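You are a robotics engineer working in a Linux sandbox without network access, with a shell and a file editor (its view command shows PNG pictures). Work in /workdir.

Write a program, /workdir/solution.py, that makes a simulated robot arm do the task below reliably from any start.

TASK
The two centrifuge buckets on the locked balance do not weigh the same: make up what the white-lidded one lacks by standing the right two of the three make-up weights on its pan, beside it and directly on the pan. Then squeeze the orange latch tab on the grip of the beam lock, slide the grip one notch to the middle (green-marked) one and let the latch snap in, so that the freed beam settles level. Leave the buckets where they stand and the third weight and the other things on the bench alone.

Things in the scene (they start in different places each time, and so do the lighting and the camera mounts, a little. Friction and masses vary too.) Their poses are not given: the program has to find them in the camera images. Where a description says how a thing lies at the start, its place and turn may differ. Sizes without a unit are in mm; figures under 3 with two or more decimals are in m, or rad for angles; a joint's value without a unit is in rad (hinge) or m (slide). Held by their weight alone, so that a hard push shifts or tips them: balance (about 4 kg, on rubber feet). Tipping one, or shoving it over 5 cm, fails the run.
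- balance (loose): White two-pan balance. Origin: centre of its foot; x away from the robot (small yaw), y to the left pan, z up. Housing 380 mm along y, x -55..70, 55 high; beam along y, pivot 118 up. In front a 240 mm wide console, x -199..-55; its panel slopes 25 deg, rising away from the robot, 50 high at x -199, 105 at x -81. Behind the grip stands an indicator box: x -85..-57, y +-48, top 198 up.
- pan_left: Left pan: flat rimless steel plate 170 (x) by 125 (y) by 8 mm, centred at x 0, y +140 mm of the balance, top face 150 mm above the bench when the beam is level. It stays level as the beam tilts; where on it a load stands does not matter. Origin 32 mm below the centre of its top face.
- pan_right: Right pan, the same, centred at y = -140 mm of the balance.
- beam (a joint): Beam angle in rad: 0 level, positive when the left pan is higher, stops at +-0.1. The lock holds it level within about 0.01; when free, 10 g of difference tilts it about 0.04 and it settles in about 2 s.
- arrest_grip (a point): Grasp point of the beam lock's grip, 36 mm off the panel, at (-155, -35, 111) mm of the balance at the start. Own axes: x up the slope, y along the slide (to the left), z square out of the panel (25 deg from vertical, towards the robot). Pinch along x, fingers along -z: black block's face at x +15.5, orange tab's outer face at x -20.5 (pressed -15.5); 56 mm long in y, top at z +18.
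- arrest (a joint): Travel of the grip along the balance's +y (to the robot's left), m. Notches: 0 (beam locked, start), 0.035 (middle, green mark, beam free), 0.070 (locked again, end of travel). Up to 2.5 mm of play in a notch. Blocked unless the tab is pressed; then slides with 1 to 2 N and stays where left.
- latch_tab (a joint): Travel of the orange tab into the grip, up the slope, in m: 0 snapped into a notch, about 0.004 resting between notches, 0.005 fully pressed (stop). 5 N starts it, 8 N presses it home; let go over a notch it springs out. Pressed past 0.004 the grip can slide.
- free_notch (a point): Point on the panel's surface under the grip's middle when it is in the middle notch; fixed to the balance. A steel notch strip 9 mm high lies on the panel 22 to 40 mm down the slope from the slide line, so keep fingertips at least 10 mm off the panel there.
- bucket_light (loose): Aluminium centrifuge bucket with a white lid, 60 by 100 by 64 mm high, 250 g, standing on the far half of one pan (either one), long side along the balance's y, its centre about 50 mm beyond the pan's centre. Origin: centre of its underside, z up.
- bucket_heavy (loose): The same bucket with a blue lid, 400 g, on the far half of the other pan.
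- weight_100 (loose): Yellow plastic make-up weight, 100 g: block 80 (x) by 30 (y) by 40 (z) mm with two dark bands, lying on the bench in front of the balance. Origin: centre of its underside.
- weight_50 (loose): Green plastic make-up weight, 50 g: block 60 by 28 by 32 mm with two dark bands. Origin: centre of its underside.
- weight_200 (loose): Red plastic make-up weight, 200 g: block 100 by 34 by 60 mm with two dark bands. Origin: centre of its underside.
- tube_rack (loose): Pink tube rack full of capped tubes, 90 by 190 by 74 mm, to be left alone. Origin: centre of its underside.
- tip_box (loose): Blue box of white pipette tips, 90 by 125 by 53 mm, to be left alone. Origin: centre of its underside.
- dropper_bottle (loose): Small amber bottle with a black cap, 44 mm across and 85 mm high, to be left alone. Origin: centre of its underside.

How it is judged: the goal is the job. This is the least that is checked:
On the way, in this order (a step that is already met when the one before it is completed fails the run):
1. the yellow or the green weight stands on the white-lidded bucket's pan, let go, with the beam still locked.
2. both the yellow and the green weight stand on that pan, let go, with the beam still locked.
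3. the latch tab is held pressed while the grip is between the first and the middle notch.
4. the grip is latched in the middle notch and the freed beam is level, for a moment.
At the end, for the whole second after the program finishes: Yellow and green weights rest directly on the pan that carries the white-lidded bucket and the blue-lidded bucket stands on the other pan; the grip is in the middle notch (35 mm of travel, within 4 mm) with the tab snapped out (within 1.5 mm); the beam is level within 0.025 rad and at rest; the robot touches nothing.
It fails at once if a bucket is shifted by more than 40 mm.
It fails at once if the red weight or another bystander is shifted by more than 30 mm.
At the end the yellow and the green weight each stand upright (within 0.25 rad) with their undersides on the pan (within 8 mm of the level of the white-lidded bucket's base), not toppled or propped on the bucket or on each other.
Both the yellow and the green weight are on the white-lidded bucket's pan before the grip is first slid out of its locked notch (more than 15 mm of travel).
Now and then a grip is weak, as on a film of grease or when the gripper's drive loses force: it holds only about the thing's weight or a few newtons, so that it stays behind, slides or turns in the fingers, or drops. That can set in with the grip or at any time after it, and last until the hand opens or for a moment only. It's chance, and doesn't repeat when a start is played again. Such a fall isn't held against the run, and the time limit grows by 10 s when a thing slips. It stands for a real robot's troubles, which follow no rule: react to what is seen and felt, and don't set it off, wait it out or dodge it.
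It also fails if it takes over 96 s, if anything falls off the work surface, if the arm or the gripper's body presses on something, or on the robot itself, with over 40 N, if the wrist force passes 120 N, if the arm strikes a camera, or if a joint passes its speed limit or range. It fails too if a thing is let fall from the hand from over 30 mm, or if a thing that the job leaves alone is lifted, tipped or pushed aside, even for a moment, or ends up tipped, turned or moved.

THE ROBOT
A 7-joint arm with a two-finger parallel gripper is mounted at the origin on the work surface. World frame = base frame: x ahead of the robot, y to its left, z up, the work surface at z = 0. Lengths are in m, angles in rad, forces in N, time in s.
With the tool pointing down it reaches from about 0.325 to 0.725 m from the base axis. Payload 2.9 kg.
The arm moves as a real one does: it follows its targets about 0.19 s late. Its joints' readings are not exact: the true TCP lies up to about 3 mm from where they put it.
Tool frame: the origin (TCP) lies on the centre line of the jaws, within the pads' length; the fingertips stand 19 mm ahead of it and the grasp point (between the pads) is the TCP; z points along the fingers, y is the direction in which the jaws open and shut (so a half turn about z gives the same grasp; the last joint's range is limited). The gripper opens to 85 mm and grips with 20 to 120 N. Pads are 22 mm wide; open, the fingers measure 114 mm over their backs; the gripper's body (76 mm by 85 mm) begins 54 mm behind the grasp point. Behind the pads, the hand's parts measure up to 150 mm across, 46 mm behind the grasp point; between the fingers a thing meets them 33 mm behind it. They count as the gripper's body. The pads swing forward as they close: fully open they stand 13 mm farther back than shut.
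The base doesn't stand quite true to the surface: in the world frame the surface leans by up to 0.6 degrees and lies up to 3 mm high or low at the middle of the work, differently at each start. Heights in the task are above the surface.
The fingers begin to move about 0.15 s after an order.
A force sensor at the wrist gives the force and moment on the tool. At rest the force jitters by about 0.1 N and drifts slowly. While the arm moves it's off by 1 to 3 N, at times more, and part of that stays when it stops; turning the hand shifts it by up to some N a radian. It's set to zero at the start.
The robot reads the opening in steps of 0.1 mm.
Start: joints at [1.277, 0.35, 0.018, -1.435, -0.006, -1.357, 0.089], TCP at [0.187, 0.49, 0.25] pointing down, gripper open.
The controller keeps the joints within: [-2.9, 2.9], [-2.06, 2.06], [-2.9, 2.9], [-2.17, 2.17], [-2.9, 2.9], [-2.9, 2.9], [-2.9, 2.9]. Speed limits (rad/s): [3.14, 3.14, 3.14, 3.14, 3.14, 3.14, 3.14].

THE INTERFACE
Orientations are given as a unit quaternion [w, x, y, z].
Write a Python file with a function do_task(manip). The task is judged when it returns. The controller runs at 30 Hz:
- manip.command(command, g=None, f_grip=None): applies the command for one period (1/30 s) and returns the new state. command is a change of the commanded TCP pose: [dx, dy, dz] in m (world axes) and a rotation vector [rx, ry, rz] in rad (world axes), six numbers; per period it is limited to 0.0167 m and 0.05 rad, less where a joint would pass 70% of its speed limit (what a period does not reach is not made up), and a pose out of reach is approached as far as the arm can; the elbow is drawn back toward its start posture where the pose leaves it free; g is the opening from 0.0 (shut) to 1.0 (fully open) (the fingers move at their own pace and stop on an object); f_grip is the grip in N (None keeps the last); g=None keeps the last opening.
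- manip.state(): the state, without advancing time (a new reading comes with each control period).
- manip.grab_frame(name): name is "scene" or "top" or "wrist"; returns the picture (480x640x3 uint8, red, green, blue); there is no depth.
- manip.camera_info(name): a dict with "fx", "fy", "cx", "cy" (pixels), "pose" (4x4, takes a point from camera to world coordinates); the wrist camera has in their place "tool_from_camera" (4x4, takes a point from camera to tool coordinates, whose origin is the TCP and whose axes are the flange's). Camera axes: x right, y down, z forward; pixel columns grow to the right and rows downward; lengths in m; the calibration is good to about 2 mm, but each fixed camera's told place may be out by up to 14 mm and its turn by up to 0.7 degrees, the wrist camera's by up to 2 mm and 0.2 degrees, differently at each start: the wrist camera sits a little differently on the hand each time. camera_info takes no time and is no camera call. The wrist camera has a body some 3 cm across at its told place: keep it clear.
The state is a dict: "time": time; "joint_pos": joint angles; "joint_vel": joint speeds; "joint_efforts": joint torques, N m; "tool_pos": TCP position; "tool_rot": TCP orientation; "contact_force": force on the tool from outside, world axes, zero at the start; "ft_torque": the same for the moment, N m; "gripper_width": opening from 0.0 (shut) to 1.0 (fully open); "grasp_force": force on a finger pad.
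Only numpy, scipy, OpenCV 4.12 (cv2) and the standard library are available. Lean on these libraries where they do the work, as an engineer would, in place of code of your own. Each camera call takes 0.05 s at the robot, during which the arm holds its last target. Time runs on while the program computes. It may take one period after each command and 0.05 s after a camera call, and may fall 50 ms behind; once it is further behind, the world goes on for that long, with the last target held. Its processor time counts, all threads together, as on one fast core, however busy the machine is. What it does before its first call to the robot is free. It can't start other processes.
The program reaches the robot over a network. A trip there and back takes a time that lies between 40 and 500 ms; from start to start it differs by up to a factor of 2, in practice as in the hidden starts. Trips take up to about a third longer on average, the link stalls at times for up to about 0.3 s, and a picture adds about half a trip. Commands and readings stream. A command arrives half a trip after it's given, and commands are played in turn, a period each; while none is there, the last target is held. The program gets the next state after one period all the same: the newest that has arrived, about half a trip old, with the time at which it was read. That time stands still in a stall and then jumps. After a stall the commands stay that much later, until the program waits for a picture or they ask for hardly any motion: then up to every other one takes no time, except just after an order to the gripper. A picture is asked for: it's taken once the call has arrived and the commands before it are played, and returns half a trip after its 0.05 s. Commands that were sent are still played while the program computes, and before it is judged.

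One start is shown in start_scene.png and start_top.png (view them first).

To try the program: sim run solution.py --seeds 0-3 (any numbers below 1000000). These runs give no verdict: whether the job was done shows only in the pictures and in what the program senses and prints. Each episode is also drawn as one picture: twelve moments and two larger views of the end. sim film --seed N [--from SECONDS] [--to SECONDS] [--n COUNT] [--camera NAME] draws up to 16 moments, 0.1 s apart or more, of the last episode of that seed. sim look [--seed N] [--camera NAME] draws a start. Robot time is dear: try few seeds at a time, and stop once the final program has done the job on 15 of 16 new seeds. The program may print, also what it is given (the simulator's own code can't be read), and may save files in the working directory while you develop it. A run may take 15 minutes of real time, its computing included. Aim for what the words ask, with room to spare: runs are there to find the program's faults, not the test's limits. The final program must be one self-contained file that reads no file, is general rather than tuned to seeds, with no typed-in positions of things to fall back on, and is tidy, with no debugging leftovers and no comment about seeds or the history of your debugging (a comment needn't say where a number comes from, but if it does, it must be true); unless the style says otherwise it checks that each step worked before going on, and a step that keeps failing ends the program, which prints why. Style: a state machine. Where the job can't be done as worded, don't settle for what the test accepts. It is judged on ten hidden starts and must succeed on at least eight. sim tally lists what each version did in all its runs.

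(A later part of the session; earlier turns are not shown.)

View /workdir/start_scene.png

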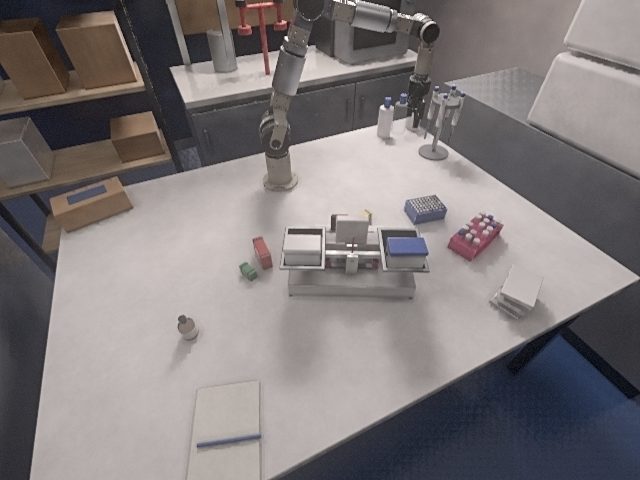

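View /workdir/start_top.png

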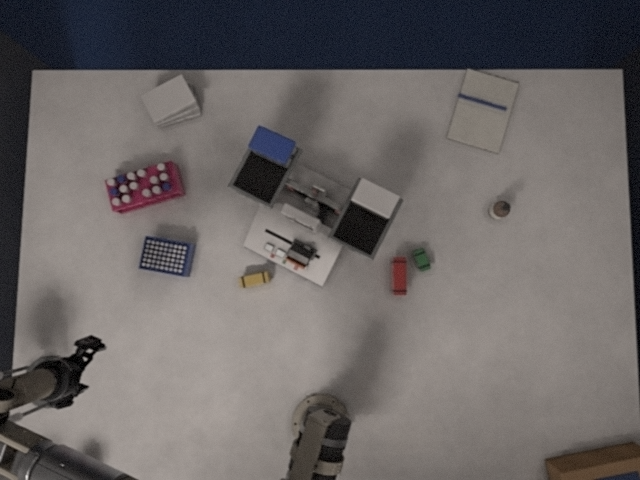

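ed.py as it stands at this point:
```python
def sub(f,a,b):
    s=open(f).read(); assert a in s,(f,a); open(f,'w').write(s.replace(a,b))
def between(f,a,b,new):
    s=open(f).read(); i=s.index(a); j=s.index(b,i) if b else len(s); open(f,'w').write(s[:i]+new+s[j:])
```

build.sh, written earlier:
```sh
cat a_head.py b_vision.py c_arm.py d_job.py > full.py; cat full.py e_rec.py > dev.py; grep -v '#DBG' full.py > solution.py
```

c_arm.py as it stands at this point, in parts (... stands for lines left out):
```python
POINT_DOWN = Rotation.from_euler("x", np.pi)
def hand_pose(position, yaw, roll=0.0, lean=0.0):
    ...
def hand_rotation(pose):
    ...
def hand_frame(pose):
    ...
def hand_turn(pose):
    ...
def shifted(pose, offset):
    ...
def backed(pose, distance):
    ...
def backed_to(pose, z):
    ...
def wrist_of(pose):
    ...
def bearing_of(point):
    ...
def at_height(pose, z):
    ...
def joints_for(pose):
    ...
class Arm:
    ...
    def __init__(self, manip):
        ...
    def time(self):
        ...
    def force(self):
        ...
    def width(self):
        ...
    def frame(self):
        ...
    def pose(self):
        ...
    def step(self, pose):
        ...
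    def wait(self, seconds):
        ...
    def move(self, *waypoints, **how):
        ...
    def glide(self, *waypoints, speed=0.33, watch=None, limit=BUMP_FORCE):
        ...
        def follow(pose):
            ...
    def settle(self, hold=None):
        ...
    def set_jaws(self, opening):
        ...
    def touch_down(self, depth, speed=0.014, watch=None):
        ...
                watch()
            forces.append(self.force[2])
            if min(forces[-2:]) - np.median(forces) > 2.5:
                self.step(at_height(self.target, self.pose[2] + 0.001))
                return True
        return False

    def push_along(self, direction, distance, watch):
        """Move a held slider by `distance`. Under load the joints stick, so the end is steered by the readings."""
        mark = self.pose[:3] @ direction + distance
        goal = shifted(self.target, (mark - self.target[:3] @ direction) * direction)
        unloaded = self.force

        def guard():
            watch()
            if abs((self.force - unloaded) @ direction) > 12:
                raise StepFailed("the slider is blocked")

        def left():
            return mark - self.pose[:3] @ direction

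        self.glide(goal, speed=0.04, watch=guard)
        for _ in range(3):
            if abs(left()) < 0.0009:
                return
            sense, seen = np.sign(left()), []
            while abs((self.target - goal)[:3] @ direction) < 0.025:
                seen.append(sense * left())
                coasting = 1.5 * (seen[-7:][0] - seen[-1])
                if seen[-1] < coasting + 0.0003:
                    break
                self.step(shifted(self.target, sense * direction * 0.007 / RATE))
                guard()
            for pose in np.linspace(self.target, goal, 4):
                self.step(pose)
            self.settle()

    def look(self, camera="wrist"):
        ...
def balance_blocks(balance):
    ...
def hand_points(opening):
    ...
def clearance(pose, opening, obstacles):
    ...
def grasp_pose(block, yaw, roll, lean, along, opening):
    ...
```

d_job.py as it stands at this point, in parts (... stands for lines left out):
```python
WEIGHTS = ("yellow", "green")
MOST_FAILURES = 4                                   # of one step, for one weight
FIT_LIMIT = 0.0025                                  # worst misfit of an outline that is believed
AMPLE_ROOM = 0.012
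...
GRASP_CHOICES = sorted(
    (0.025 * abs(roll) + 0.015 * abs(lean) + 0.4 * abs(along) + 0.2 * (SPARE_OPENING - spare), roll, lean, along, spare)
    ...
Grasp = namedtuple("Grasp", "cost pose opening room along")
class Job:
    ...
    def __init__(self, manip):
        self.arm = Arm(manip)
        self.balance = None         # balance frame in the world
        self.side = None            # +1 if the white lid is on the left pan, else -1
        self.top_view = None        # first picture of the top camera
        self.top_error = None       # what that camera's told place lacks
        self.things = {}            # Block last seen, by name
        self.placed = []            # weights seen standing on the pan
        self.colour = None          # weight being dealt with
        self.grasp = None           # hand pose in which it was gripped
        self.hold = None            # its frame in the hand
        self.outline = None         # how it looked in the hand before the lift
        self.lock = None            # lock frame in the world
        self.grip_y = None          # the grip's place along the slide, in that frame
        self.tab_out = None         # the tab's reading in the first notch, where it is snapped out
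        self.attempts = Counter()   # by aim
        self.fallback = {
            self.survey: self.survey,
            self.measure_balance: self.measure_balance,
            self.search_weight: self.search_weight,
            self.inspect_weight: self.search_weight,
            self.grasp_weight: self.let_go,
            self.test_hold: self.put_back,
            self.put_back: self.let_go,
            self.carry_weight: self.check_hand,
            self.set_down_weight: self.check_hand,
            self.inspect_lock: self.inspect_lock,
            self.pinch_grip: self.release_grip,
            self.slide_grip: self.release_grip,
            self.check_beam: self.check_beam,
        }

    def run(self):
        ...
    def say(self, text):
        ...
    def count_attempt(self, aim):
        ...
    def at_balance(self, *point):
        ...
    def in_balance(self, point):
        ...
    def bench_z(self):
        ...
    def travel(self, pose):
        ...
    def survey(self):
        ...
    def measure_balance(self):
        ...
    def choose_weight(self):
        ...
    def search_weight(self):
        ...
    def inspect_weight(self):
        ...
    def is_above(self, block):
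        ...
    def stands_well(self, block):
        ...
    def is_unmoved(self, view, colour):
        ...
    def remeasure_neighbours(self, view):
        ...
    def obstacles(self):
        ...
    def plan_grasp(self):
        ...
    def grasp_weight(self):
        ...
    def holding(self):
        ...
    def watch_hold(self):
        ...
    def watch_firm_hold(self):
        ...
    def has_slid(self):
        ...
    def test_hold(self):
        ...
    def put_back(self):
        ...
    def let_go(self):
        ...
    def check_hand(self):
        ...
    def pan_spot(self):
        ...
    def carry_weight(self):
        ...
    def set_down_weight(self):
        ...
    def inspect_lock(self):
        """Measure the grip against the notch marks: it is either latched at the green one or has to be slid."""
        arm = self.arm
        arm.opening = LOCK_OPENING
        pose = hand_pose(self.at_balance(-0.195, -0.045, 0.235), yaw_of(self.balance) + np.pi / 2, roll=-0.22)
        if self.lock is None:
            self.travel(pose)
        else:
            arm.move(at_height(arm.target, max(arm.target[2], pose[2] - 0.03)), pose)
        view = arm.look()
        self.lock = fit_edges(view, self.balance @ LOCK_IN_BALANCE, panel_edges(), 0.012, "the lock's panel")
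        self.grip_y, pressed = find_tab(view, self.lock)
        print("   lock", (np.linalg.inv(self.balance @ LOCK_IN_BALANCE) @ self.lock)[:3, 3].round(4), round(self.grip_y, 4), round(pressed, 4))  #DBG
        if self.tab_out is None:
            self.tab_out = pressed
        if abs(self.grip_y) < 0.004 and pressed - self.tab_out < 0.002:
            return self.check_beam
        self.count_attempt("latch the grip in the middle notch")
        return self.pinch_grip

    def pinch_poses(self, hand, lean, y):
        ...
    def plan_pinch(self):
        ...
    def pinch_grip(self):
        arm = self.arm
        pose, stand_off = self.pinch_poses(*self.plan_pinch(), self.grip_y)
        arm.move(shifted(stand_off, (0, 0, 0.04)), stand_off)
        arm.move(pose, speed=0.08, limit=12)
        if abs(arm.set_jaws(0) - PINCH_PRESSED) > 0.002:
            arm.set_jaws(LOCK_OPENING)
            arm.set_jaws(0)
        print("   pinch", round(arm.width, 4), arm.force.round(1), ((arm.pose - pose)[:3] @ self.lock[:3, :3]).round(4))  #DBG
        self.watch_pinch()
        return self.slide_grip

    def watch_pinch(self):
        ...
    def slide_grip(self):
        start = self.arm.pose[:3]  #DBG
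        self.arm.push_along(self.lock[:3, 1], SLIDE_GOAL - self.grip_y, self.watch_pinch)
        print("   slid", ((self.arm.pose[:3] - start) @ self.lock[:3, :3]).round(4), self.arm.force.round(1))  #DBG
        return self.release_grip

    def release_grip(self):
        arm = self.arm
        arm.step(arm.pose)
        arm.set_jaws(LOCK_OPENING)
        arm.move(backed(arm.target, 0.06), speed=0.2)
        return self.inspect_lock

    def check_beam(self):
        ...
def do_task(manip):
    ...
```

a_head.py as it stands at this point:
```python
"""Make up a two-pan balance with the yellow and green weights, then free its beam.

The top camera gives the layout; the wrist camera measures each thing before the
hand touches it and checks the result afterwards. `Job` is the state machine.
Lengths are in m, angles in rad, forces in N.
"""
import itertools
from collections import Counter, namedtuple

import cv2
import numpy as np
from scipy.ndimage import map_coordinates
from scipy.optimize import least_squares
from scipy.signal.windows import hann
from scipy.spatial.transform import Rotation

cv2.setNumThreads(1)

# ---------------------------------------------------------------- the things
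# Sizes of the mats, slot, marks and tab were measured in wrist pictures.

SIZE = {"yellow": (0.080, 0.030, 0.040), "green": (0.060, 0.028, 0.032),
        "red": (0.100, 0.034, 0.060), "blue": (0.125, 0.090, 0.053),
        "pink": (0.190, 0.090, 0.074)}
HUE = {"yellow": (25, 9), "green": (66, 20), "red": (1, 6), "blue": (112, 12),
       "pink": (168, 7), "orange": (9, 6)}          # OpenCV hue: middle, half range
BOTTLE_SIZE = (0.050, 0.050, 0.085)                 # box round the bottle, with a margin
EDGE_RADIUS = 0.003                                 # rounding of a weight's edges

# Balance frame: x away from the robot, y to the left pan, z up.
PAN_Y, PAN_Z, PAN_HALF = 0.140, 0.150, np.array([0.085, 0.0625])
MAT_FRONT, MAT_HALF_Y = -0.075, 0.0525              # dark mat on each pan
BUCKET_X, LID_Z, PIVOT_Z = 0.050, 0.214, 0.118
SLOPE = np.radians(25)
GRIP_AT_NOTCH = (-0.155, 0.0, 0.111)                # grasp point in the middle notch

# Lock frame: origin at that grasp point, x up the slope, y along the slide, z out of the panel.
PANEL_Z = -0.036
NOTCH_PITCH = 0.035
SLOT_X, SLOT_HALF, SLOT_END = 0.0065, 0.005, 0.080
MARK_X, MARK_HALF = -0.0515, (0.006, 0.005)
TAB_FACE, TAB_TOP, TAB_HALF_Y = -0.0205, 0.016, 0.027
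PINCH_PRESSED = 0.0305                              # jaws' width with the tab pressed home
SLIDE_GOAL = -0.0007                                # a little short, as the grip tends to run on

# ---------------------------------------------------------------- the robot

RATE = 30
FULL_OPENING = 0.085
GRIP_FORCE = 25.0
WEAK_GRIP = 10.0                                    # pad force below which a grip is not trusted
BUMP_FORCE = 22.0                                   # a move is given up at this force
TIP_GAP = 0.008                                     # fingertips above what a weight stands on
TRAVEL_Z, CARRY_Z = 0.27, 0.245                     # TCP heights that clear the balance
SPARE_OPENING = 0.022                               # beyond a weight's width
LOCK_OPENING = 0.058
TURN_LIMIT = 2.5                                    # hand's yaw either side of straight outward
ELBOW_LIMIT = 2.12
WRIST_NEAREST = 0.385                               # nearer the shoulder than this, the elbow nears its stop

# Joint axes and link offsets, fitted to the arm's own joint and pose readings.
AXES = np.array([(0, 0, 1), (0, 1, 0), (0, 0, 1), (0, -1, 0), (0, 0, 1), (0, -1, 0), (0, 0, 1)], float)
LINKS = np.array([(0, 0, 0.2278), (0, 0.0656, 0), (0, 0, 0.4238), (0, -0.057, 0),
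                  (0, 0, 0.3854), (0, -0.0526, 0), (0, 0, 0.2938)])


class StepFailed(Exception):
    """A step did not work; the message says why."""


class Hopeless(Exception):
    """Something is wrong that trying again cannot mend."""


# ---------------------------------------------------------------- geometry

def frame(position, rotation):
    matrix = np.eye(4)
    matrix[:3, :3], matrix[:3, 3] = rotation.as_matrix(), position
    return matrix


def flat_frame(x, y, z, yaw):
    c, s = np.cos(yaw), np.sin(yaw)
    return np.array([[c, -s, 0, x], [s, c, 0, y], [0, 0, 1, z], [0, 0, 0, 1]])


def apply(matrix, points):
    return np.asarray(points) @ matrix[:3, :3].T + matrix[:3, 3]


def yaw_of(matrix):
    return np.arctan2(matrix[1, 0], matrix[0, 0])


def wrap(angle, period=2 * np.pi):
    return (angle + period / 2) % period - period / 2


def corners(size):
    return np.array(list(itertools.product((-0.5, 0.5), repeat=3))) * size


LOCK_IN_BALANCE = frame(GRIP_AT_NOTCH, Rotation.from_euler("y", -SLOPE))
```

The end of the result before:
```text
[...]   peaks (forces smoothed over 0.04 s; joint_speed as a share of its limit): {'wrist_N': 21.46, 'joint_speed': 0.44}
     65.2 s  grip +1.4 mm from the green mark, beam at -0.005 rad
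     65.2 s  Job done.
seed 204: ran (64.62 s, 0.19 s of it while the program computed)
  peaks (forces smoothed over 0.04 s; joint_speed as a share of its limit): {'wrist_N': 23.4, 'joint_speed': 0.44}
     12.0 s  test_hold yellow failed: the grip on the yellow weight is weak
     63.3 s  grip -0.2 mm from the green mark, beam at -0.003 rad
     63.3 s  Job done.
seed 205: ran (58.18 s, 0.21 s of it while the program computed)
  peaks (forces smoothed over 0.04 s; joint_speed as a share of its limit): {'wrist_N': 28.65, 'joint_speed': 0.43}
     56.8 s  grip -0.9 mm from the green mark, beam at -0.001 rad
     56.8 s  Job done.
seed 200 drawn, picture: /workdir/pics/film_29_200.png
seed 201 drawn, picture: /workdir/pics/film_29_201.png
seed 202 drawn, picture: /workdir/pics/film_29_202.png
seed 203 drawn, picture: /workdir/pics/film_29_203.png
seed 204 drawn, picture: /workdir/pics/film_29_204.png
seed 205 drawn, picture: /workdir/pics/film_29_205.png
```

```bash
cd /workdir; sed -n '/^seed 200/,/^seed 201/p' o2.txt | head -50
```

View /workdir/pics/film_29_200.png

```text
seed 200: stopped at 96.01 s: out of time (96.01 s, 0.92 s of it while the program computed)
  peaks (forces smoothed over 0.04 s; joint_speed as a share of its limit): {'wrist_N': 18.0, 'joint_speed': 0.44}
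  printed:
      0.0 s  survey
      0.1 s  measure_balance
      3.8 s  choose_weight
      3.8 s  inspect_weight yellow
      7.4 s  grasp_weight yellow
     12.2 s  test_hold yellow
     13.8 s  carry_weight yellow
     18.4 s  set_down_weight yellow
     22.8 s  inspect_weight yellow
     23.0 s  choose_weight yellow
     23.0 s  inspect_weight green
     25.6 s  grasp_weight green
     30.6 s  test_hold green
     32.2 s  carry_weight green
     37.2 s  set_down_weight green
     42.5 s  inspect_weight green
     42.9 s  choose_weight green
     42.9 s  inspect_lock
     46.3 s  pinch_grip
     52.8 s  slide_grip
     56.5 s  release_grip
     58.3 s  inspect_lock
     62.6 s  pinch_grip
     69.1 s  slide_grip
     75.7 s  release_grip
     77.6 s  inspect_lock
     81.8 s  pinch_grip
     88.0 s  slide_grip
     90.9 s  release_grip
     92.8 s  inspect_lock
seed 201: ran (58.21 s, 0.35 s of it while the program computed)
seed 200 drawn, picture: /workdir/pics/film_29_200.png
seed 201 drawn, picture: /workdir/pics/film_29_201.png
```

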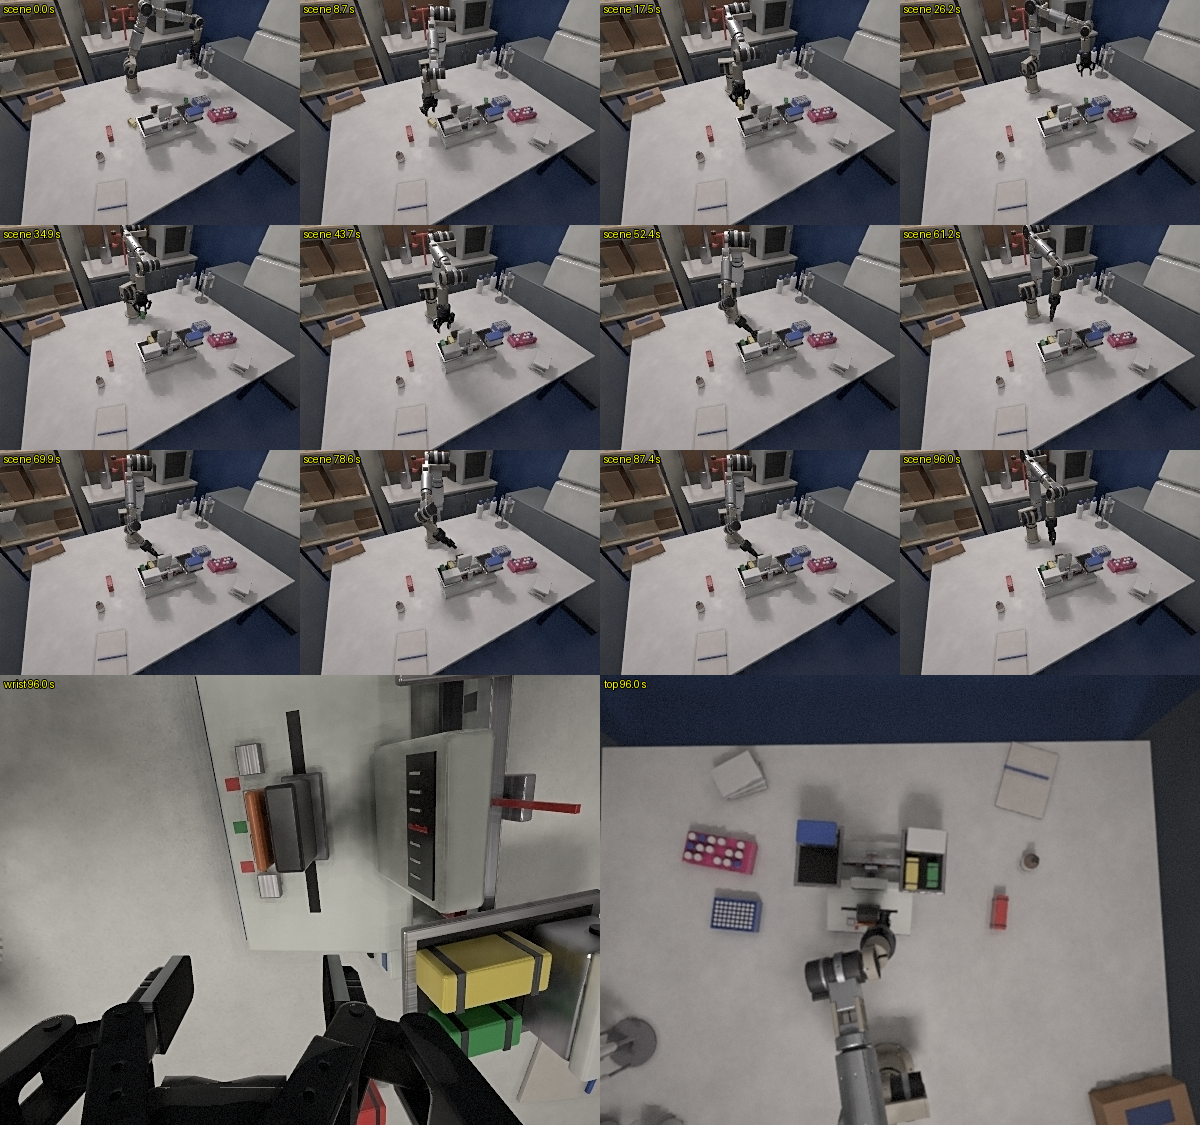

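```bash
cd /workdir; sim run dev.py --seeds 200,205 > o3.txt; grep -E "^seed|peaks|fail|done|green mark|lock \[|pinch [\[0]|slid \[|saved|_grip" o3.txt | cut -c1-170
```

```text
seed 200: ran (81.93 s, 0.46 s of it while the program computed)
  peaks (forces smoothed over 0.04 s; joint_speed as a share of its limit): {'wrist_N': 18.01, 'joint_speed': 0.48}
       lock [-0.0022 -0.0002 -0.0015] -0.0341 -0.0008
     46.3 s  pinch_grip
       pinch [-0.029 -1.     0.62 ]
       pinch 0.0296 [-0.2  0.4  7.5] [-0.0009  0.0023  0.0007]
     52.8 s  slide_grip
       slid [ 0.0006  0.0337 -0.0003] [-4.1 -0.8 15.9]
     56.5 s  release_grip
       lock [-0.004  -0.0002 -0.0029] 0.0048 0.0038
     62.6 s  pinch_grip
       pinch [-0.021 -1.     0.62 ]
       pinch 0.0299 [ 4.7 -0.   5.7] [0.0014 0.0004 0.0001]
     68.9 s  slide_grip
       slid [-0.0001 -0.0053 -0.0001] [-1.2 -1.3 14.4]
     73.5 s  release_grip
       lock [-0.0036 -0.0001 -0.0022] 0.0019 -0.0003
     80.5 s  grip +1.9 mm from the green mark, beam at -0.001 rad
     80.5 s  Job done.
    saved 36002
seed 205: ran (59.31 s, 0.23 s of it while the program computed)
  peaks (forces smoothed over 0.04 s; joint_speed as a share of its limit): {'wrist_N': 29.39, 'joint_speed': 0.43}
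       lock [-0.0041  0.001  -0.0001] -0.0353 0.0001
     42.4 s  pinch_grip
       pinch [-0.04 -1.    0.2 ]
       pinch 0.0299 [ 0.2 -0.6  9.9] [-0.0005 -0.     -0.0001]
     48.8 s  slide_grip
       slid [ 0.0006  0.0353 -0.0002] [-12.7   0.5  24.6]
     51.4 s  release_grip
       lock [-0.0051  0.001  -0.0008] 0.0004 0.0003
     58.0 s  grip +0.4 mm from the green mark, beam at -0.000 rad
     58.0 s  Job done.
    saved 40977
seed 200 drawn, picture: /workdir/pics/film_31_200.png
seed 205 drawn, picture: /workdir/pics/film_31_205.png
```

```bash
cd /workdir; cat > lg2.py <<'E'
import pickle,numpy as np,sys
from scipy.spatial.transform import Rotation as R
np.set_printoptions(precision=1,suppress=True,linewidth=220,floatmode='fixed')
L,P=pickle.load(open(f'd/r{sys.argv[1]}.pkl','rb'));a,b,k=map(float,sys.argv[2:5])
c=np.cumsum([l[1][0][:3] for l in L],0);r0=None
for i,(s,_,kw) in enumerate(L):
    if a<=s['time']<=b and i%k==0:
        r=R.from_quat(s['tool_rot'],scalar_first=True)
        if r0 is None: r0,p0,c0,q0=r,s['tool_pos'],c[i],s['joint_pos']
        print('%.2f'%s['time'],(c[i]-c0)*1e3,(s['tool_pos']-p0)*1e3,(r*r0.inv()).as_rotvec()*1e3,s['contact_force'],s['ft_torque'],'w%.1f/%.0f f%.1f'%(s['gripper_width']*85,kw['g']*85,s['grasp_force']),(s['joint_pos']-q0)*1e3)
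E
python3 lg2.py 36002 52.1 57.8 3; echo; python3 lg2.py 40977 48.2 52.2 4
```

```text
52.12 [0.0 0.0 0.0] [0.0 0.0 0.0] [0.0 0.0 0.0] [0.6 0.4 0.3] [-0.3  0.3 -0.0] w58.0/58 f0.0 [0.0 0.0 0.0 0.0 0.0 0.0 0.0]
52.23 [0.0 0.0 0.0] [ 0.0  0.1 -0.1] [ 0.0 -0.0 -0.0] [0.6 0.5 0.2] [-0.4  0.3 -0.0] w58.0/0 f0.0 [ 0.1  0.2  0.1 -0.1  0.2  0.2 -0.2]
52.33 [0.0 0.0 0.0] [ 0.0  0.1 -0.1] [0.0 0.0 0.0] [0.6 0.4 0.3] [-0.4  0.3 -0.0] w58.0/0 f0.0 [ 0.1  0.3  0.2 -0.1  0.3  0.3 -0.2]
52.42 [0.0 0.0 0.0] [ 0.0  0.1 -0.1] [0.0 0.1 0.0] [0.7 0.5 0.2] [-0.4  0.3 -0.0] w53.4/0 f0.0 [ 0.1  0.3  0.2 -0.1  0.3  0.3 -0.2]
52.53 [0.0 0.0 0.0] [-1.6  0.9 -0.3] [-0.1 -1.5  8.4] [-8.5 -0.6  1.7] [-0.5  1.3  0.6] w37.4/0 f3.1 [-0.0  0.4 -0.5 -1.5 -1.0 -3.9 -8.1]
52.62 [0.0 0.0 0.0] [-1.0  1.2  0.1] [ 2.1 -1.9  5.1] [-1.6 -1.2  8.7] [0.1 0.1 0.1] w29.6/0 f30.1 [-0.2 -0.0 -0.1 -1.7  1.9 -3.5 -6.5]
52.73 [0.0 0.0 0.0] [-0.9  2.1  0.1] [ 2.9 -1.4  6.1] [-0.2  0.5  7.7] [0.1 0.1 0.1] w29.6/0 f29.3 [ 1.3  0.1  0.4 -1.7  2.2 -3.6 -5.5]
52.83 [ 0.0  0.0 -0.0] [-0.9  2.1  0.2] [ 2.8 -1.5  6.2] [-0.1  0.5  7.4] [0.1 0.1 0.1] w29.6/0 f29.2 [ 1.3  0.0  0.4 -1.6  2.1 -3.5 -5.5]
52.92 [ 0.0  0.1 -0.0] [-0.9  2.1  0.2] [ 2.8 -1.4  6.2] [-0.1  0.5  7.5] [0.1 0.1 0.1] w29.6/0 f29.2 [ 1.3 -0.0  0.4 -1.7  2.1 -3.5 -5.5]
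53.02 [ 0.0  0.9 -0.0] [-0.9  2.1  0.2] [ 2.8 -1.4  6.2] [-0.1  0.4  7.5] [0.1 0.1 0.1] w29.6/0 f29.2 [ 1.3  0.0  0.4 -1.7  2.1 -3.5 -5.5]
53.12 [ 0.1  2.7 -0.0] [-0.9  2.1  0.2] [ 2.8 -1.5  6.2] [-0.3  0.4  7.4] [0.1 0.1 0.1] w29.6/0 f29.2 [ 1.3 -0.0  0.4 -1.6  2.1 -3.5 -5.5]
53.23 [ 0.3  5.5 -0.0] [-0.9  2.1  0.1] [ 2.8 -1.3  6.1] [-0.5 -0.1  7.9] [0.1 0.1 0.1] w29.6/0 f29.2 [ 1.3  0.0  0.4 -1.7  2.1 -3.5 -5.3]
53.33 [ 0.5  9.2 -0.0] [-0.8  2.8  0.2] [ 3.1 -1.1  6.9] [-3.4 -0.5  9.7] [0.2 0.2 0.3] w29.6/0 f28.5 [ 2.6 -0.1  1.0 -1.8  2.3 -3.1 -4.5]
53.42 [ 0.7 13.1 -0.1] [-0.6  5.3  0.1] [ 4.6 -1.1  8.9] [-5.5 -0.3 14.6] [0.6 0.1 0.4] w29.6/0 f28.5 [ 6.4 -0.3  2.4 -3.0  4.8 -1.6 -3.9]
53.53 [ 0.9 17.0 -0.1] [-0.3  8.9  0.0] [ 6.2 -1.1 10.3] [-6.1  0.0 17.1] [ 0.9 -0.0  0.4] w29.6/0 f28.6 [12.5 -1.8  4.7 -5.8  8.8  2.5 -1.7]
53.63 [ 1.2 21.0 -0.1] [-0.0 12.5  0.0] [ 6.3 -1.2 10.3] [-5.6 -0.2 17.0] [ 0.9 -0.0  0.4] w29.6/0 f28.7 [19.2 -4.6  7.3 -9.4 12.1  9.0  2.2]
53.73 [ 1.4 24.9 -0.1] [ 0.2 16.0 -0.0] [ 6.2 -1.2 10.3] [-6.0 -0.3 16.9] [ 0.9 -0.0  0.4] w29.6/0 f28.8 [ 25.9  -7.4   9.9 -12.9  15.4  15.5   6.1]
53.83 [ 1.6 28.7 -0.1] [ 0.5 20.1 -0.0] [ 6.1 -1.3 10.2] [-5.8 -0.3 16.7] [ 0.9 -0.0  0.4] w29.6/0 f28.9 [ 34.1 -10.8  13.0 -17.1  19.4  23.4  10.8]
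53.92 [ 1.8 31.9 -0.2] [ 0.8 23.7 -0.0] [ 6.0 -1.4 10.2] [-5.4 -0.3 16.5] [ 0.8 -0.0  0.4] w29.6/0 f29.0 [ 41.1 -13.6  15.6 -20.6  22.8  30.2  15.0]
54.02 [ 1.9 34.0 -0.2] [ 1.1 27.6 -0.0] [ 5.9 -1.5 10.1] [-4.9  0.0 16.4] [ 0.8 -0.1  0.4] w29.6/0 f29.0 [ 48.7 -16.5  18.5 -24.2  26.5  37.5  19.4]
54.12 [ 1.9 35.1 -0.2] [ 1.3 31.1 -0.0] [ 5.8 -1.6 10.0] [-4.6 -0.1 16.5] [ 0.8 -0.1  0.3] w29.6/0 f29.1 [ 55.6 -19.2  21.2 -27.5  29.9  44.3  23.5]
54.23 [ 2.0 35.4 -0.2] [ 1.5 34.0 -0.0] [ 5.8 -1.7 10.0] [-4.7 -0.3 16.4] [ 0.8 -0.1  0.3] w29.6/0 f29.2 [ 61.3 -21.3  23.4 -30.1  32.8  49.8  26.8]
54.33 [ 2.0 35.4 -0.2] [ 1.7 35.9 -0.1] [ 5.8 -1.7  9.9] [-4.3 -0.1 16.1] [ 0.7 -0.1  0.3] w29.6/0 f29.2 [ 65.1 -22.7  24.8 -31.8  34.8  53.5  29.0]
54.42 [ 2.0 35.4 -0.2] [ 1.7 36.9 -0.1] [ 5.8 -1.7  9.9] [-4.3 -0.2 16.1] [ 0.7 -0.1  0.3] w29.6/0 f29.3 [ 67.2 -23.4  25.6 -32.7  35.8  55.5  30.2]
54.52 [ 2.0 35.4 -0.2] [ 1.8 37.4 -0.0] [ 5.8 -1.8  9.9] [-4.4 -0.2 16.2] [ 0.7 -0.1  0.3] w29.6/0 f29.3 [ 68.1 -23.8  25.9 -33.1  36.3  56.3  30.7]
54.62 [ 2.0 35.4 -0.2] [ 1.8 37.6 -0.1] [ 5.8 -1.8  9.9] [-4.4 -0.2 16.2] [ 0.7 -0.1  0.3] w29.6/0 f29.3 [ 68.4 -23.9  26.0 -33.3  36.4  56.6  30.9]
54.73 [ 1.9 34.7 -0.2] [ 1.8 37.6 -0.1] [ 5.8 -1.8  9.8] [-4.2 -0.3 16.2] [ 0.8 -0.1  0.3] w29.6/0 f29.3 [ 68.5 -23.9  26.1 -33.3  36.5  56.8  30.9]
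54.83 [ 1.9 34.0 -0.2] [ 1.8 37.6 -0.1] [ 5.8 -1.8  9.9] [-4.3 -0.2 16.2] [ 0.8 -0.1  0.3] w29.6/0 f29.3 [ 68.5 -23.9  26.1 -33.3  36.5  56.8  30.9]
54.92 [ 1.8 33.3 -0.2] [ 1.8 37.6 -0.1] [ 5.8 -1.8  9.8] [-4.1 -0.2 16.2] [ 0.8 -0.1  0.3] w29.6/0 f29.3 [ 68.5 -23.9  26.1 -33.3  36.5  56.8  30.9]
55.02 [ 1.8 32.6 -0.2] [ 1.8 37.6 -0.1] [ 5.8 -1.8  9.9] [-4.3 -0.3 16.1] [ 0.8 -0.1  0.3] w29.6/0 f29.3 [ 68.5 -23.9  26.1 -33.3  36.5  56.8  30.9]
55.12 [ 1.8 31.9 -0.2] [ 1.8 37.6 -0.1] [ 5.7 -1.8  9.9] [-4.2 -0.2 16.4] [ 0.8 -0.1  0.3] w29.6/0 f29.3 [ 68.5 -23.9  26.1 -33.4  36.5  56.8  30.8]
55.23 [ 1.7 31.2 -0.2] [ 1.8 37.6 -0.0] [ 5.8 -2.0  9.9] [-4.5  0.3 15.6] [0.8 0.0 0.4] w29.6/0 f29.2 [ 68.3 -23.9  26.1 -33.4  36.7  56.7  30.4]
55.33 [ 1.7 30.5 -0.2] [ 1.8 37.6 -0.0] [ 5.8 -2.0  9.9] [-4.3  0.4 15.6] [0.8 0.0 0.4] w29.6/0 f29.2 [ 68.3 -23.9  26.1 -33.4  36.8  56.7  30.4]
55.42 [ 1.7 29.8 -0.1] [ 1.8 37.6 -0.0] [ 6.2 -2.1 10.1] [-2.7  0.8 13.3] [ 0.5 -0.0  0.2] w29.6/0 f29.2 [ 68.1 -23.8  26.1 -33.4  36.9  56.3  30.1]
55.53 [ 1.6 29.1 -0.1] [ 1.8 37.6  0.0] [ 6.5 -2.1 10.1] [-0.9  0.9 10.8] [ 0.3 -0.1  0.1] w29.6/0 f29.2 [ 67.8 -23.7  26.2 -33.3  37.1  55.9  29.8]
55.62 [ 1.6 28.4 -0.1] [ 1.7 37.6  0.0] [ 6.7 -2.2 10.2] [0.4 1.0 9.0] [ 0.1 -0.1 -0.1] w29.6/0 f29.1 [ 67.6 -23.6  26.2 -33.3  37.3  55.6  29.5]
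55.73 [ 1.5 27.7 -0.1] [ 1.7 37.6  0.0] [ 6.8 -2.1 10.2] [0.4 0.9 8.8] [ 0.1 -0.1 -0.1] w29.6/0 f29.1 [ 67.5 -23.6  26.2 -33.3  37.3  55.6  29.5]
55.83 [ 1.5 27.0 -0.1] [ 1.7 37.6  0.0] [ 6.7 -2.2 10.1] [0.5 0.9 8.6] [ 0.1 -0.1 -0.0] w29.6/0 f29.1 [ 68.0 -23.6  25.7 -33.3  37.4  55.6  29.5]
55.92 [ 1.5 26.3 -0.1] [ 1.7 37.4  0.0] [ 6.8 -2.4  9.8] [1.0 1.7 7.9] [ 0.1 -0.0  0.0] w29.6/0 f29.3 [ 67.6 -23.6  25.4 -33.4  37.7  55.3  28.9]
56.02 [ 1.4 25.6 -0.1] [ 1.6 36.6  0.0] [ 6.4 -2.6  9.1] [2.0 1.5 7.1] [ 0.0 -0.1 -0.1] w29.6/0 f29.7 [ 66.3 -23.6  24.8 -33.3  37.3  54.8  28.1]
56.12 [ 1.8 32.1 -0.2] [ 1.6 36.1  0.0] [ 6.8 -2.8  9.4] [1.2 1.2 7.5] [ 0.0 -0.0 -0.0] w29.6/0 f29.6 [ 65.0 -22.8  24.3 -32.7  37.2  53.2  26.8]
56.23 [ 2.0 35.4 -0.2] [ 1.6 35.5  0.0] [ 6.9 -2.7  9.3] [0.8 1.1 8.0] [ 0.1 -0.0  0.0] w29.6/0 f29.6 [ 63.8 -22.3  23.7 -32.1  36.6  51.9  26.0]
56.33 [ 2.0 35.4 -0.2] [ 1.6 35.4  0.0] [ 6.6 -2.6  9.2] [-0.2  0.1  9.9] [ 0.1 -0.0  0.0] w29.6/0 f29.7 [ 64.1 -22.4  23.6 -32.1  36.4  52.2  26.4]
56.42 [ 2.0 35.4 -0.2] [ 1.6 35.4 -0.0] [ 6.1 -2.5  9.0] [-2.5  0.1 13.3] [0.5 0.0 0.3] w29.6/0 f29.7 [ 64.5 -22.6  23.6 -32.1  36.0  52.9  27.0]
56.52 [ 1.7 35.7 -0.0] [ 1.8 36.9 -0.0] [ 6.3 -2.0 10.0] [-4.5  0.3 15.2] [ 0.7 -0.0  0.3] w29.6/58 f29.2 [ 67.5 -22.9  24.5 -32.4  36.5  54.5  29.0]
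56.62 [ 1.7 35.7 -0.0] [ 1.8 37.5 -0.1] [ 6.4 -2.0 10.1] [-4.5 -0.0 15.1] [0.7 0.0 0.3] w29.6/58 f29.2 [ 68.7 -23.3  25.1 -33.0  37.3  55.6  29.6]
56.73 [ 1.7 35.7 -0.0] [ 1.8 37.7 -0.0] [ 6.7 -2.1 10.5] [-4.9  0.0 15.3] [0.7 0.0 0.4] w29.6/58 f29.1 [ 68.2 -23.3  25.9 -33.1  37.3  55.6  29.6]
56.83 [ 1.7 35.7 -0.0] [ 1.9 37.5 -1.1] [ 4.3 -0.3  8.6] [1.9 1.1 0.4] [-0.3  0.2 -0.1] w39.2/58 f0.0 [ 68.9 -22.6  26.9 -33.8  36.3  59.9  31.9]
56.92 [ 1.7 35.7 -0.0] [ 1.8 37.5 -0.9] [ 4.1 -1.5 10.3] [0.7 0.9 1.0] [-0.3  0.2 -0.0] w53.9/58 f0.0 [ 68.6 -22.8  26.8 -33.8  36.3  59.1  29.8]
57.02 [ 1.6 35.7 -0.0] [ 1.5 37.1 -0.8] [ 5.0 -1.3 10.0] [0.7 0.5 0.6] [-0.4  0.2 -0.0] w58.0/58 f0.0 [ 66.8 -22.6  26.8 -33.9  36.3  57.5  28.9]
57.12 [ 1.4 35.3  0.5] [ 1.3 36.8 -0.8] [ 5.9 -0.9  9.5] [0.4 0.7 0.2] [-0.4  0.3 -0.0] w58.0/58 f0.0 [ 65.3 -22.5  26.8 -34.0  36.3  56.2  28.5]
57.23 [ 0.1 33.4  2.9] [ 1.2 36.4 -0.8] [ 6.3 -0.7  8.9] [-0.0  0.6 -0.4] [-0.4  0.3 -0.0] w58.0/58 f0.0 [ 64.2 -22.4  26.8 -34.0  36.2  55.6  28.4]
57.33 [-3.0 28.8  8.9] [ 1.1 36.3 -0.6] [ 7.2 -0.6  8.7] [ 0.3  0.4 -0.0] [-0.4  0.3 -0.0] w58.0/58 f0.0 [ 63.2 -22.5  26.8 -34.0  36.2  54.4  28.4]
57.42 [-7.8 21.5 18.3] [ 0.1 36.3 -0.4] [9.5 2.1 9.9] [ 0.5  0.9 -0.5] [-0.4  0.2 -0.0] w58.0/58 f0.0 [ 61.8 -22.7  26.8 -34.0  33.9  50.3  30.5]
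57.52 [-13.3  13.3  29.0] [-2.7 34.8  2.6] [ 9.9  4.3 13.2] [0.6 1.2 0.1] [-0.4  0.3 -0.0] w58.0/58 f0.0 [ 60.4 -30.8  22.3 -34.0  22.8  39.6  37.6]
57.62 [-17.7   6.8  37.4] [-6.1 30.9  9.9] [ 9.6  3.1 17.0] [-0.1  1.8  0.2] [-0.3  0.2  0.0] w58.0/58 f0.0 [ 58.3 -47.6  12.1 -31.2   4.7  20.0  49.6]
57.73 [-20.1   3.2  42.1] [-9.8 22.1 19.8] [ 7.7  0.2 13.7] [0.6 0.8 0.2] [-0.4  0.2 -0.0] w58.0/58 f0.0 [ 48.2 -69.2  -1.9 -25.3 -18.6  -5.3  64.7]

48.23 [0.0 0.0 0.0] [0.0 0.0 0.0] [0.0 0.0 0.0] [-0.3  0.1  0.6] [-0.1  0.3  0.0] w58.0/0 f0.0 [0.0 0.0 0.0 0.0 0.0 0.0 0.0]
48.37 [0.0 0.0 0.0] [ 0.0  0.0 -0.1] [-0.0  0.1  0.0] [-0.5  0.1  0.5] [-0.1  0.3  0.0] w58.0/0 f0.0 [-0.1  0.2  0.1 -0.0  0.1  0.1 -0.1]
48.50 [0.0 0.0 0.0] [ 0.0  0.0 -0.1] [0.0 0.1 0.0] [-0.3  0.2  0.5] [-0.1  0.3  0.0] w43.7/0 f0.0 [-0.1  0.3  0.1  0.0  0.1  0.1 -0.1]
48.63 [0.0 0.0 0.0] [-0.3 -0.1 -0.3] [-3.3 -1.1  5.5] [ 0.7 -0.7  7.1] [-0.0  0.6  0.1] w29.9/0 f29.4 [ 0.2 -0.2  0.1 -1.2 -0.5  1.2 -6.1]
48.77 [0.0 0.0 0.0] [-0.3 -0.1 -0.3] [-3.3 -1.2  5.5] [ 0.2 -0.6  9.9] [0.1 0.3 0.1] w29.9/0 f30.3 [ 0.1 -0.1  0.1 -1.2 -0.1  1.4 -6.4]
48.90 [ 0.0  0.1 -0.0] [-0.3 -0.1 -0.3] [-3.3 -1.2  5.5] [ 0.2 -0.6  9.9] [0.1 0.3 0.1] w29.9/0 f30.2 [ 0.1 -0.1  0.1 -1.2 -0.1  1.4 -6.4]
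49.03 [ 0.0  0.9 -0.0] [-0.3 -0.1 -0.3] [-3.3 -1.2  5.5] [ 0.3 -0.6  9.7] [0.1 0.3 0.1] w29.9/0 f30.2 [ 0.1 -0.1  0.0 -1.2 -0.1  1.4 -6.5]
49.17 [ 0.2  3.6 -0.0] [-0.3 -0.1 -0.3] [-3.2 -1.2  5.4] [ 0.3 -0.5  9.7] [0.1 0.3 0.1] w29.9/0 f30.2 [ 0.2 -0.1  0.0 -1.2 -0.1  1.4 -6.4]
49.30 [ 0.4  8.0 -0.0] [-0.3 -0.1 -0.3] [-3.4 -1.4  5.3] [-1.6 -0.4 10.8] [0.1 0.6 0.2] w29.9/0 f30.1 [ 0.3 -0.1  0.0 -1.4 -0.2  1.8 -6.2]
49.43 [ 0.6 13.3 -0.1] [-0.2 -0.1 -0.3] [-5.5 -0.2  3.4] [-5.6 -1.0 13.3] [0.2 0.9 0.3] w29.9/0 f29.1 [ 3.5 -0.2 -0.4 -1.5 -7.8  3.4  3.9]
49.57 [ 0.9 18.6 -0.1] [-0.1  2.0 -0.3] [-7.4  0.1  0.3] [-5.7 -1.3 13.6] [0.2 0.9 0.4] w29.9/0 f29.3 [ 16.3  -0.3  -5.2  -2.8 -14.9   8.3  19.5]
49.70 [ 1.1 23.9 -0.1] [ 0.2  6.6 -0.4] [-7.5  0.5 -0.0] [-8.7 -1.2 18.6] [0.4 0.9 0.5] w29.9/0 f29.2 [ 31.5  -0.5  -7.3  -4.3 -22.3  13.7  38.1]
49.83 [ 1.3 28.9 -0.1] [ 0.6 12.0 -0.4] [-7.2  0.9  0.8] [-11.2  -0.7  22.1] [0.6 0.9 0.6] w29.9/0 f29.0 [ 47.1  -0.7  -8.4  -5.7 -29.5  18.7  56.7]
49.97 [ 1.5 32.6 -0.1] [ 0.9 17.8 -0.5] [-6.9  1.2  1.3] [-13.4  -0.5  26.0] [0.7 0.9 0.6] w29.9/0 f28.8 [ 64.8  -0.9 -10.1  -7.2 -37.9  24.6  78.0]
50.10 [ 1.6 34.2 -0.1] [ 1.3 23.5 -0.4] [-6.4  1.0  2.5] [-13.5  -0.4  25.7] [0.7 0.9 0.6] w29.9/0 f28.8 [ 81.4  -0.9 -11.7  -8.5 -44.6  29.9  96.4]
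50.23 [ 1.6 34.5 -0.1] [ 1.6 29.8 -0.4] [-4.2  0.4  5.5] [-11.2  -0.5  23.6] [0.5 0.8 0.4] w29.9/0 f28.9 [ 97.3  -0.8 -12.8  -9.4 -46.9  34.4 109.7]
50.37 [ 1.6 34.5 -0.1] [ 1.9 33.4 -0.4] [-1.9  0.3  7.2] [-12.2  -0.2  24.5] [0.4 0.9 0.4] w29.9/0 f28.8 [102.9  -0.8 -10.8  -9.8 -47.2  36.2 115.8]
50.50 [ 1.6 34.5 -0.1] [ 1.9 33.4 -0.4] [-2.3  0.2  6.6] [-11.8  -0.4  23.8] [0.4 0.9 0.4] w29.9/0 f29.0 [104.4  -0.8 -11.8  -9.9 -48.3  36.9 117.7]
50.63 [ 1.6 34.8 -0.1] [ 1.9 33.4 -0.4] [-2.4  0.1  6.4] [-11.8  -0.4  23.7] [0.4 0.9 0.4] w29.9/0 f29.0 [104.9  -0.8 -12.1 -10.0 -48.5  37.1 118.2]
50.77 [ 1.7 35.7 -0.2] [ 1.8 33.4 -0.4] [-2.5  0.2  6.3] [-11.6  -0.5  23.8] [0.4 0.9 0.4] w29.9/0 f29.0 [105.1  -0.8 -12.1 -10.0 -48.7  37.1 118.5]
50.90 [ 1.7 36.6 -0.2] [ 1.9 33.6 -0.4] [-2.7  0.1  5.8] [-11.3  -0.5  23.3] [0.4 0.9 0.4] w29.9/0 f29.1 [106.6  -0.8 -12.9 -10.1 -49.5  37.7 120.3]
51.03 [ 1.7 36.2 -0.2] [ 1.9 34.4 -0.4] [-2.7  0.0  5.8] [-11.0  -0.4  23.0] [0.3 0.9 0.4] w29.9/0 f29.1 [109.2  -0.8 -13.3 -10.3 -50.8  38.7 123.5]
51.17 [ 1.6 34.5 -0.1] [ 2.0 35.2 -0.4] [-2.6 -0.0  5.9] [-10.8  -0.2  22.8] [0.4 0.9 0.4] w29.9/0 f29.1 [111.3  -0.7 -13.3 -10.5 -51.8  39.4 126.1]
51.30 [ 1.6 34.5 -0.1] [ 1.9 35.2 -0.4] [-2.4 -0.3  6.6] [-11.1   0.9  23.1] [0.5 0.9 0.5] w29.9/0 f29.3 [110.6  -0.7 -13.2 -10.5 -50.2  39.3 123.6]
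51.43 [ 1.6 34.5 -0.1] [ 2.0 35.1 -0.4] [-2.4 -0.4  7.2] [-12.7   0.5  24.6] [0.5 1.0 0.5] w29.9/0 f29.1 [109.6  -0.8 -12.2 -10.5 -50.2  39.2 122.8]
51.57 [ 2.0 35.2 -0.5] [ 2.0 35.1 -0.4] [-2.4 -0.4  7.2] [-13.1   0.4  25.2] [0.6 1.0 0.5] w29.9/58 f29.1 [109.3  -0.8 -11.9 -10.6 -50.2  39.2 122.8]
51.70 [ 2.0 35.2 -0.5] [ 1.9 35.2 -0.5] [-2.2 -0.1  7.6] [-13.7   0.6  20.3] [0.4 1.4 0.5] w30.4/58 f15.3 [108.5  -0.9 -11.2 -10.6 -50.2  38.9 122.4]
51.83 [ 2.0 35.2 -0.5] [ 0.9 35.4 -2.4] [-1.7  2.9  6.9] [-0.8  0.4 -1.0] [-0.1  0.3  0.0] w49.1/58 f0.0 [104.8   0.7  -6.7 -13.6 -50.0  40.8 122.9]
51.97 [ 2.0 35.2 -0.5] [ 1.4 35.2 -1.8] [-1.8  1.3  6.7] [ 0.4 -0.2  2.1] [-0.1  0.2  0.0] w58.0/58 f0.0 [104.7   0.0  -6.9 -13.0 -50.1  41.2 122.9]
52.10 [ 1.4 34.9  0.9] [ 1.0 35.3 -2.2] [-1.6  2.5  6.5] [-1.0 -0.3 -0.1] [-0.1  0.3  0.0] w58.0/58 f0.0 [104.7   0.4  -6.8 -13.4 -50.1  40.9 123.3]
```

```bash
cd /workdir; python3 - <<'E'
from ed import *
between('c_arm.py','    def push_along','    def look','''    def push_to(self, mark, direction, watch):
        """Take a held slider along `direction` until the hand is level with the point `mark`.

        Under load the joints stick and then run on, so the last millimetres are crept and steered by the readings.
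        """
        unloaded = self.force

        def guard():
            watch()
            if abs((self.force - unloaded) @ direction) > 12:
                raise StepFailed("the slider is blocked")

        def left():
            return (mark - self.pose[:3]) @ direction

        if abs(left()) > 0.010:
            stride = (mark - self.target[:3]) @ direction - 0.005 * np.sign(left())
            self.glide(shifted(self.target, stride * direction), speed=0.035, watch=guard, limit=35)
        sense, seen = np.sign(left()), []
        while sense * (self.target[:3] - mark) @ direction < 0.025:
            seen.append(sense * left())
            coasting = 1.2 * (seen[-7:][0] - seen[-1])
            if seen[-1] < coasting + 0.0004:
                return
            self.step(shifted(self.target, sense * direction * 0.006 / RATE))
            guard()
        raise StepFailed("the slider does not follow")

''')
sub('d_job.py','''        if abs(arm.set_jaws(0) - PINCH''','''        self.slide_mark = arm.pose[:3] + (SLIDE_GOAL - self.grip_y) * self.lock[:3, 1]
        if abs(arm.set_jaws(0) - PINCH''')
between('d_job.py','        start = self.arm.pose[:3]  #DBG','        return self.release_grip','''        self.arm.push_to(self.slide_mark, self.lock[:3, 1], self.watch_pinch)
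''')
sub('d_job.py','''        arm.step(arm.pose)
        arm.set_jaws(LOCK_OPENING)
''','''        arm.opening = LOCK_OPENING
        arm.step(arm.pose)
        arm.set_jaws(LOCK_OPENING)
''')
sub('d_job.py','''        self.tab_out = None ''','''        self.slide_mark = None      # where the hand has to take it
        self.tab_out = None ''')
sub('a_head.py','SLIDE_GOAL = -0.0007','SLIDE_GOAL = -0.0005')
E
sh build.sh; sim run dev.py --seeds 200,205,34 > o3.txt; grep -E "^seed|peaks|fail|done|green mark|lock \[|pinch [\[0]|slid \[|saved|_grip" o3.txt | cut -c1-170
```

```text
seed 200: ran (69.21 s, 0.55 s of it while the program computed)
  peaks (forces smoothed over 0.04 s; joint_speed as a share of its limit): {'wrist_N': 17.96, 'joint_speed': 0.44}
     31.1 s  test_hold green failed: the grip on the green weight is weak
       lock [-0.0028 -0.0003 -0.002 ] -0.0342 -0.0007
     52.0 s  pinch_grip
       pinch [-0.027 -1.     0.62 ]
       pinch 0.0297 [ 0.8 -0.1  8.8] [-0.0005  0.0022  0.0007]
     58.3 s  slide_grip
     60.6 s  release_grip
       lock [-0.004  -0.0002 -0.0026] 0.0003 -0.0001
     67.8 s  grip +0.3 mm from the green mark, beam at -0.001 rad
     67.8 s  Job done.
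    saved 36002
seed 205: ran (59.3 s, 0.49 s of it while the program computed)
  peaks (forces smoothed over 0.04 s; joint_speed as a share of its limit): {'wrist_N': 28.63, 'joint_speed': 0.43}
       lock [-0.0043  0.001  -0.0005] -0.0355 0.0001
     41.6 s  pinch_grip
       pinch [-0.039 -1.     0.2  ]
       pinch 0.0299 [ 0.6 -0.2 10.3] [-0.0003 -0.0001 -0.0001]
     48.1 s  slide_grip
     51.0 s  release_grip
       lock [-0.0053  0.0009 -0.0009] -0.0004 0.0004
     57.9 s  grip -0.4 mm from the green mark, beam at +0.002 rad
     57.9 s  Job done.
    saved 40977
seed 34: ran (59.51 s, 0.47 s of it while the program computed)
  peaks (forces smoothed over 0.04 s; joint_speed as a share of its limit): {'wrist_N': 19.32, 'joint_speed': 0.43}
       lock [-0.0012 -0.0014 -0.0009] -0.0348 0.0004
     42.0 s  pinch_grip
       pinch [-0.006 -1.     0.62 ]
       pinch 0.0299 [ 2.7 -0.4  9.6] [-0.0007  0.0013  0.0006]
     48.5 s  slide_grip
     50.9 s  release_grip
       lock [-0.002  -0.0014 -0.001 ] 0.0006 0.0006
     58.2 s  grip +0.6 mm from the green mark, beam at +0.001 rad
     58.2 s  Job done.
    saved 78963
seed 34 drawn, picture: /workdir/pics/film_34_34.png
seed 200 drawn, picture: /workdir/pics/film_34_200.png
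seed 205 drawn, picture: /workdir/pics/film_34_205.png
```

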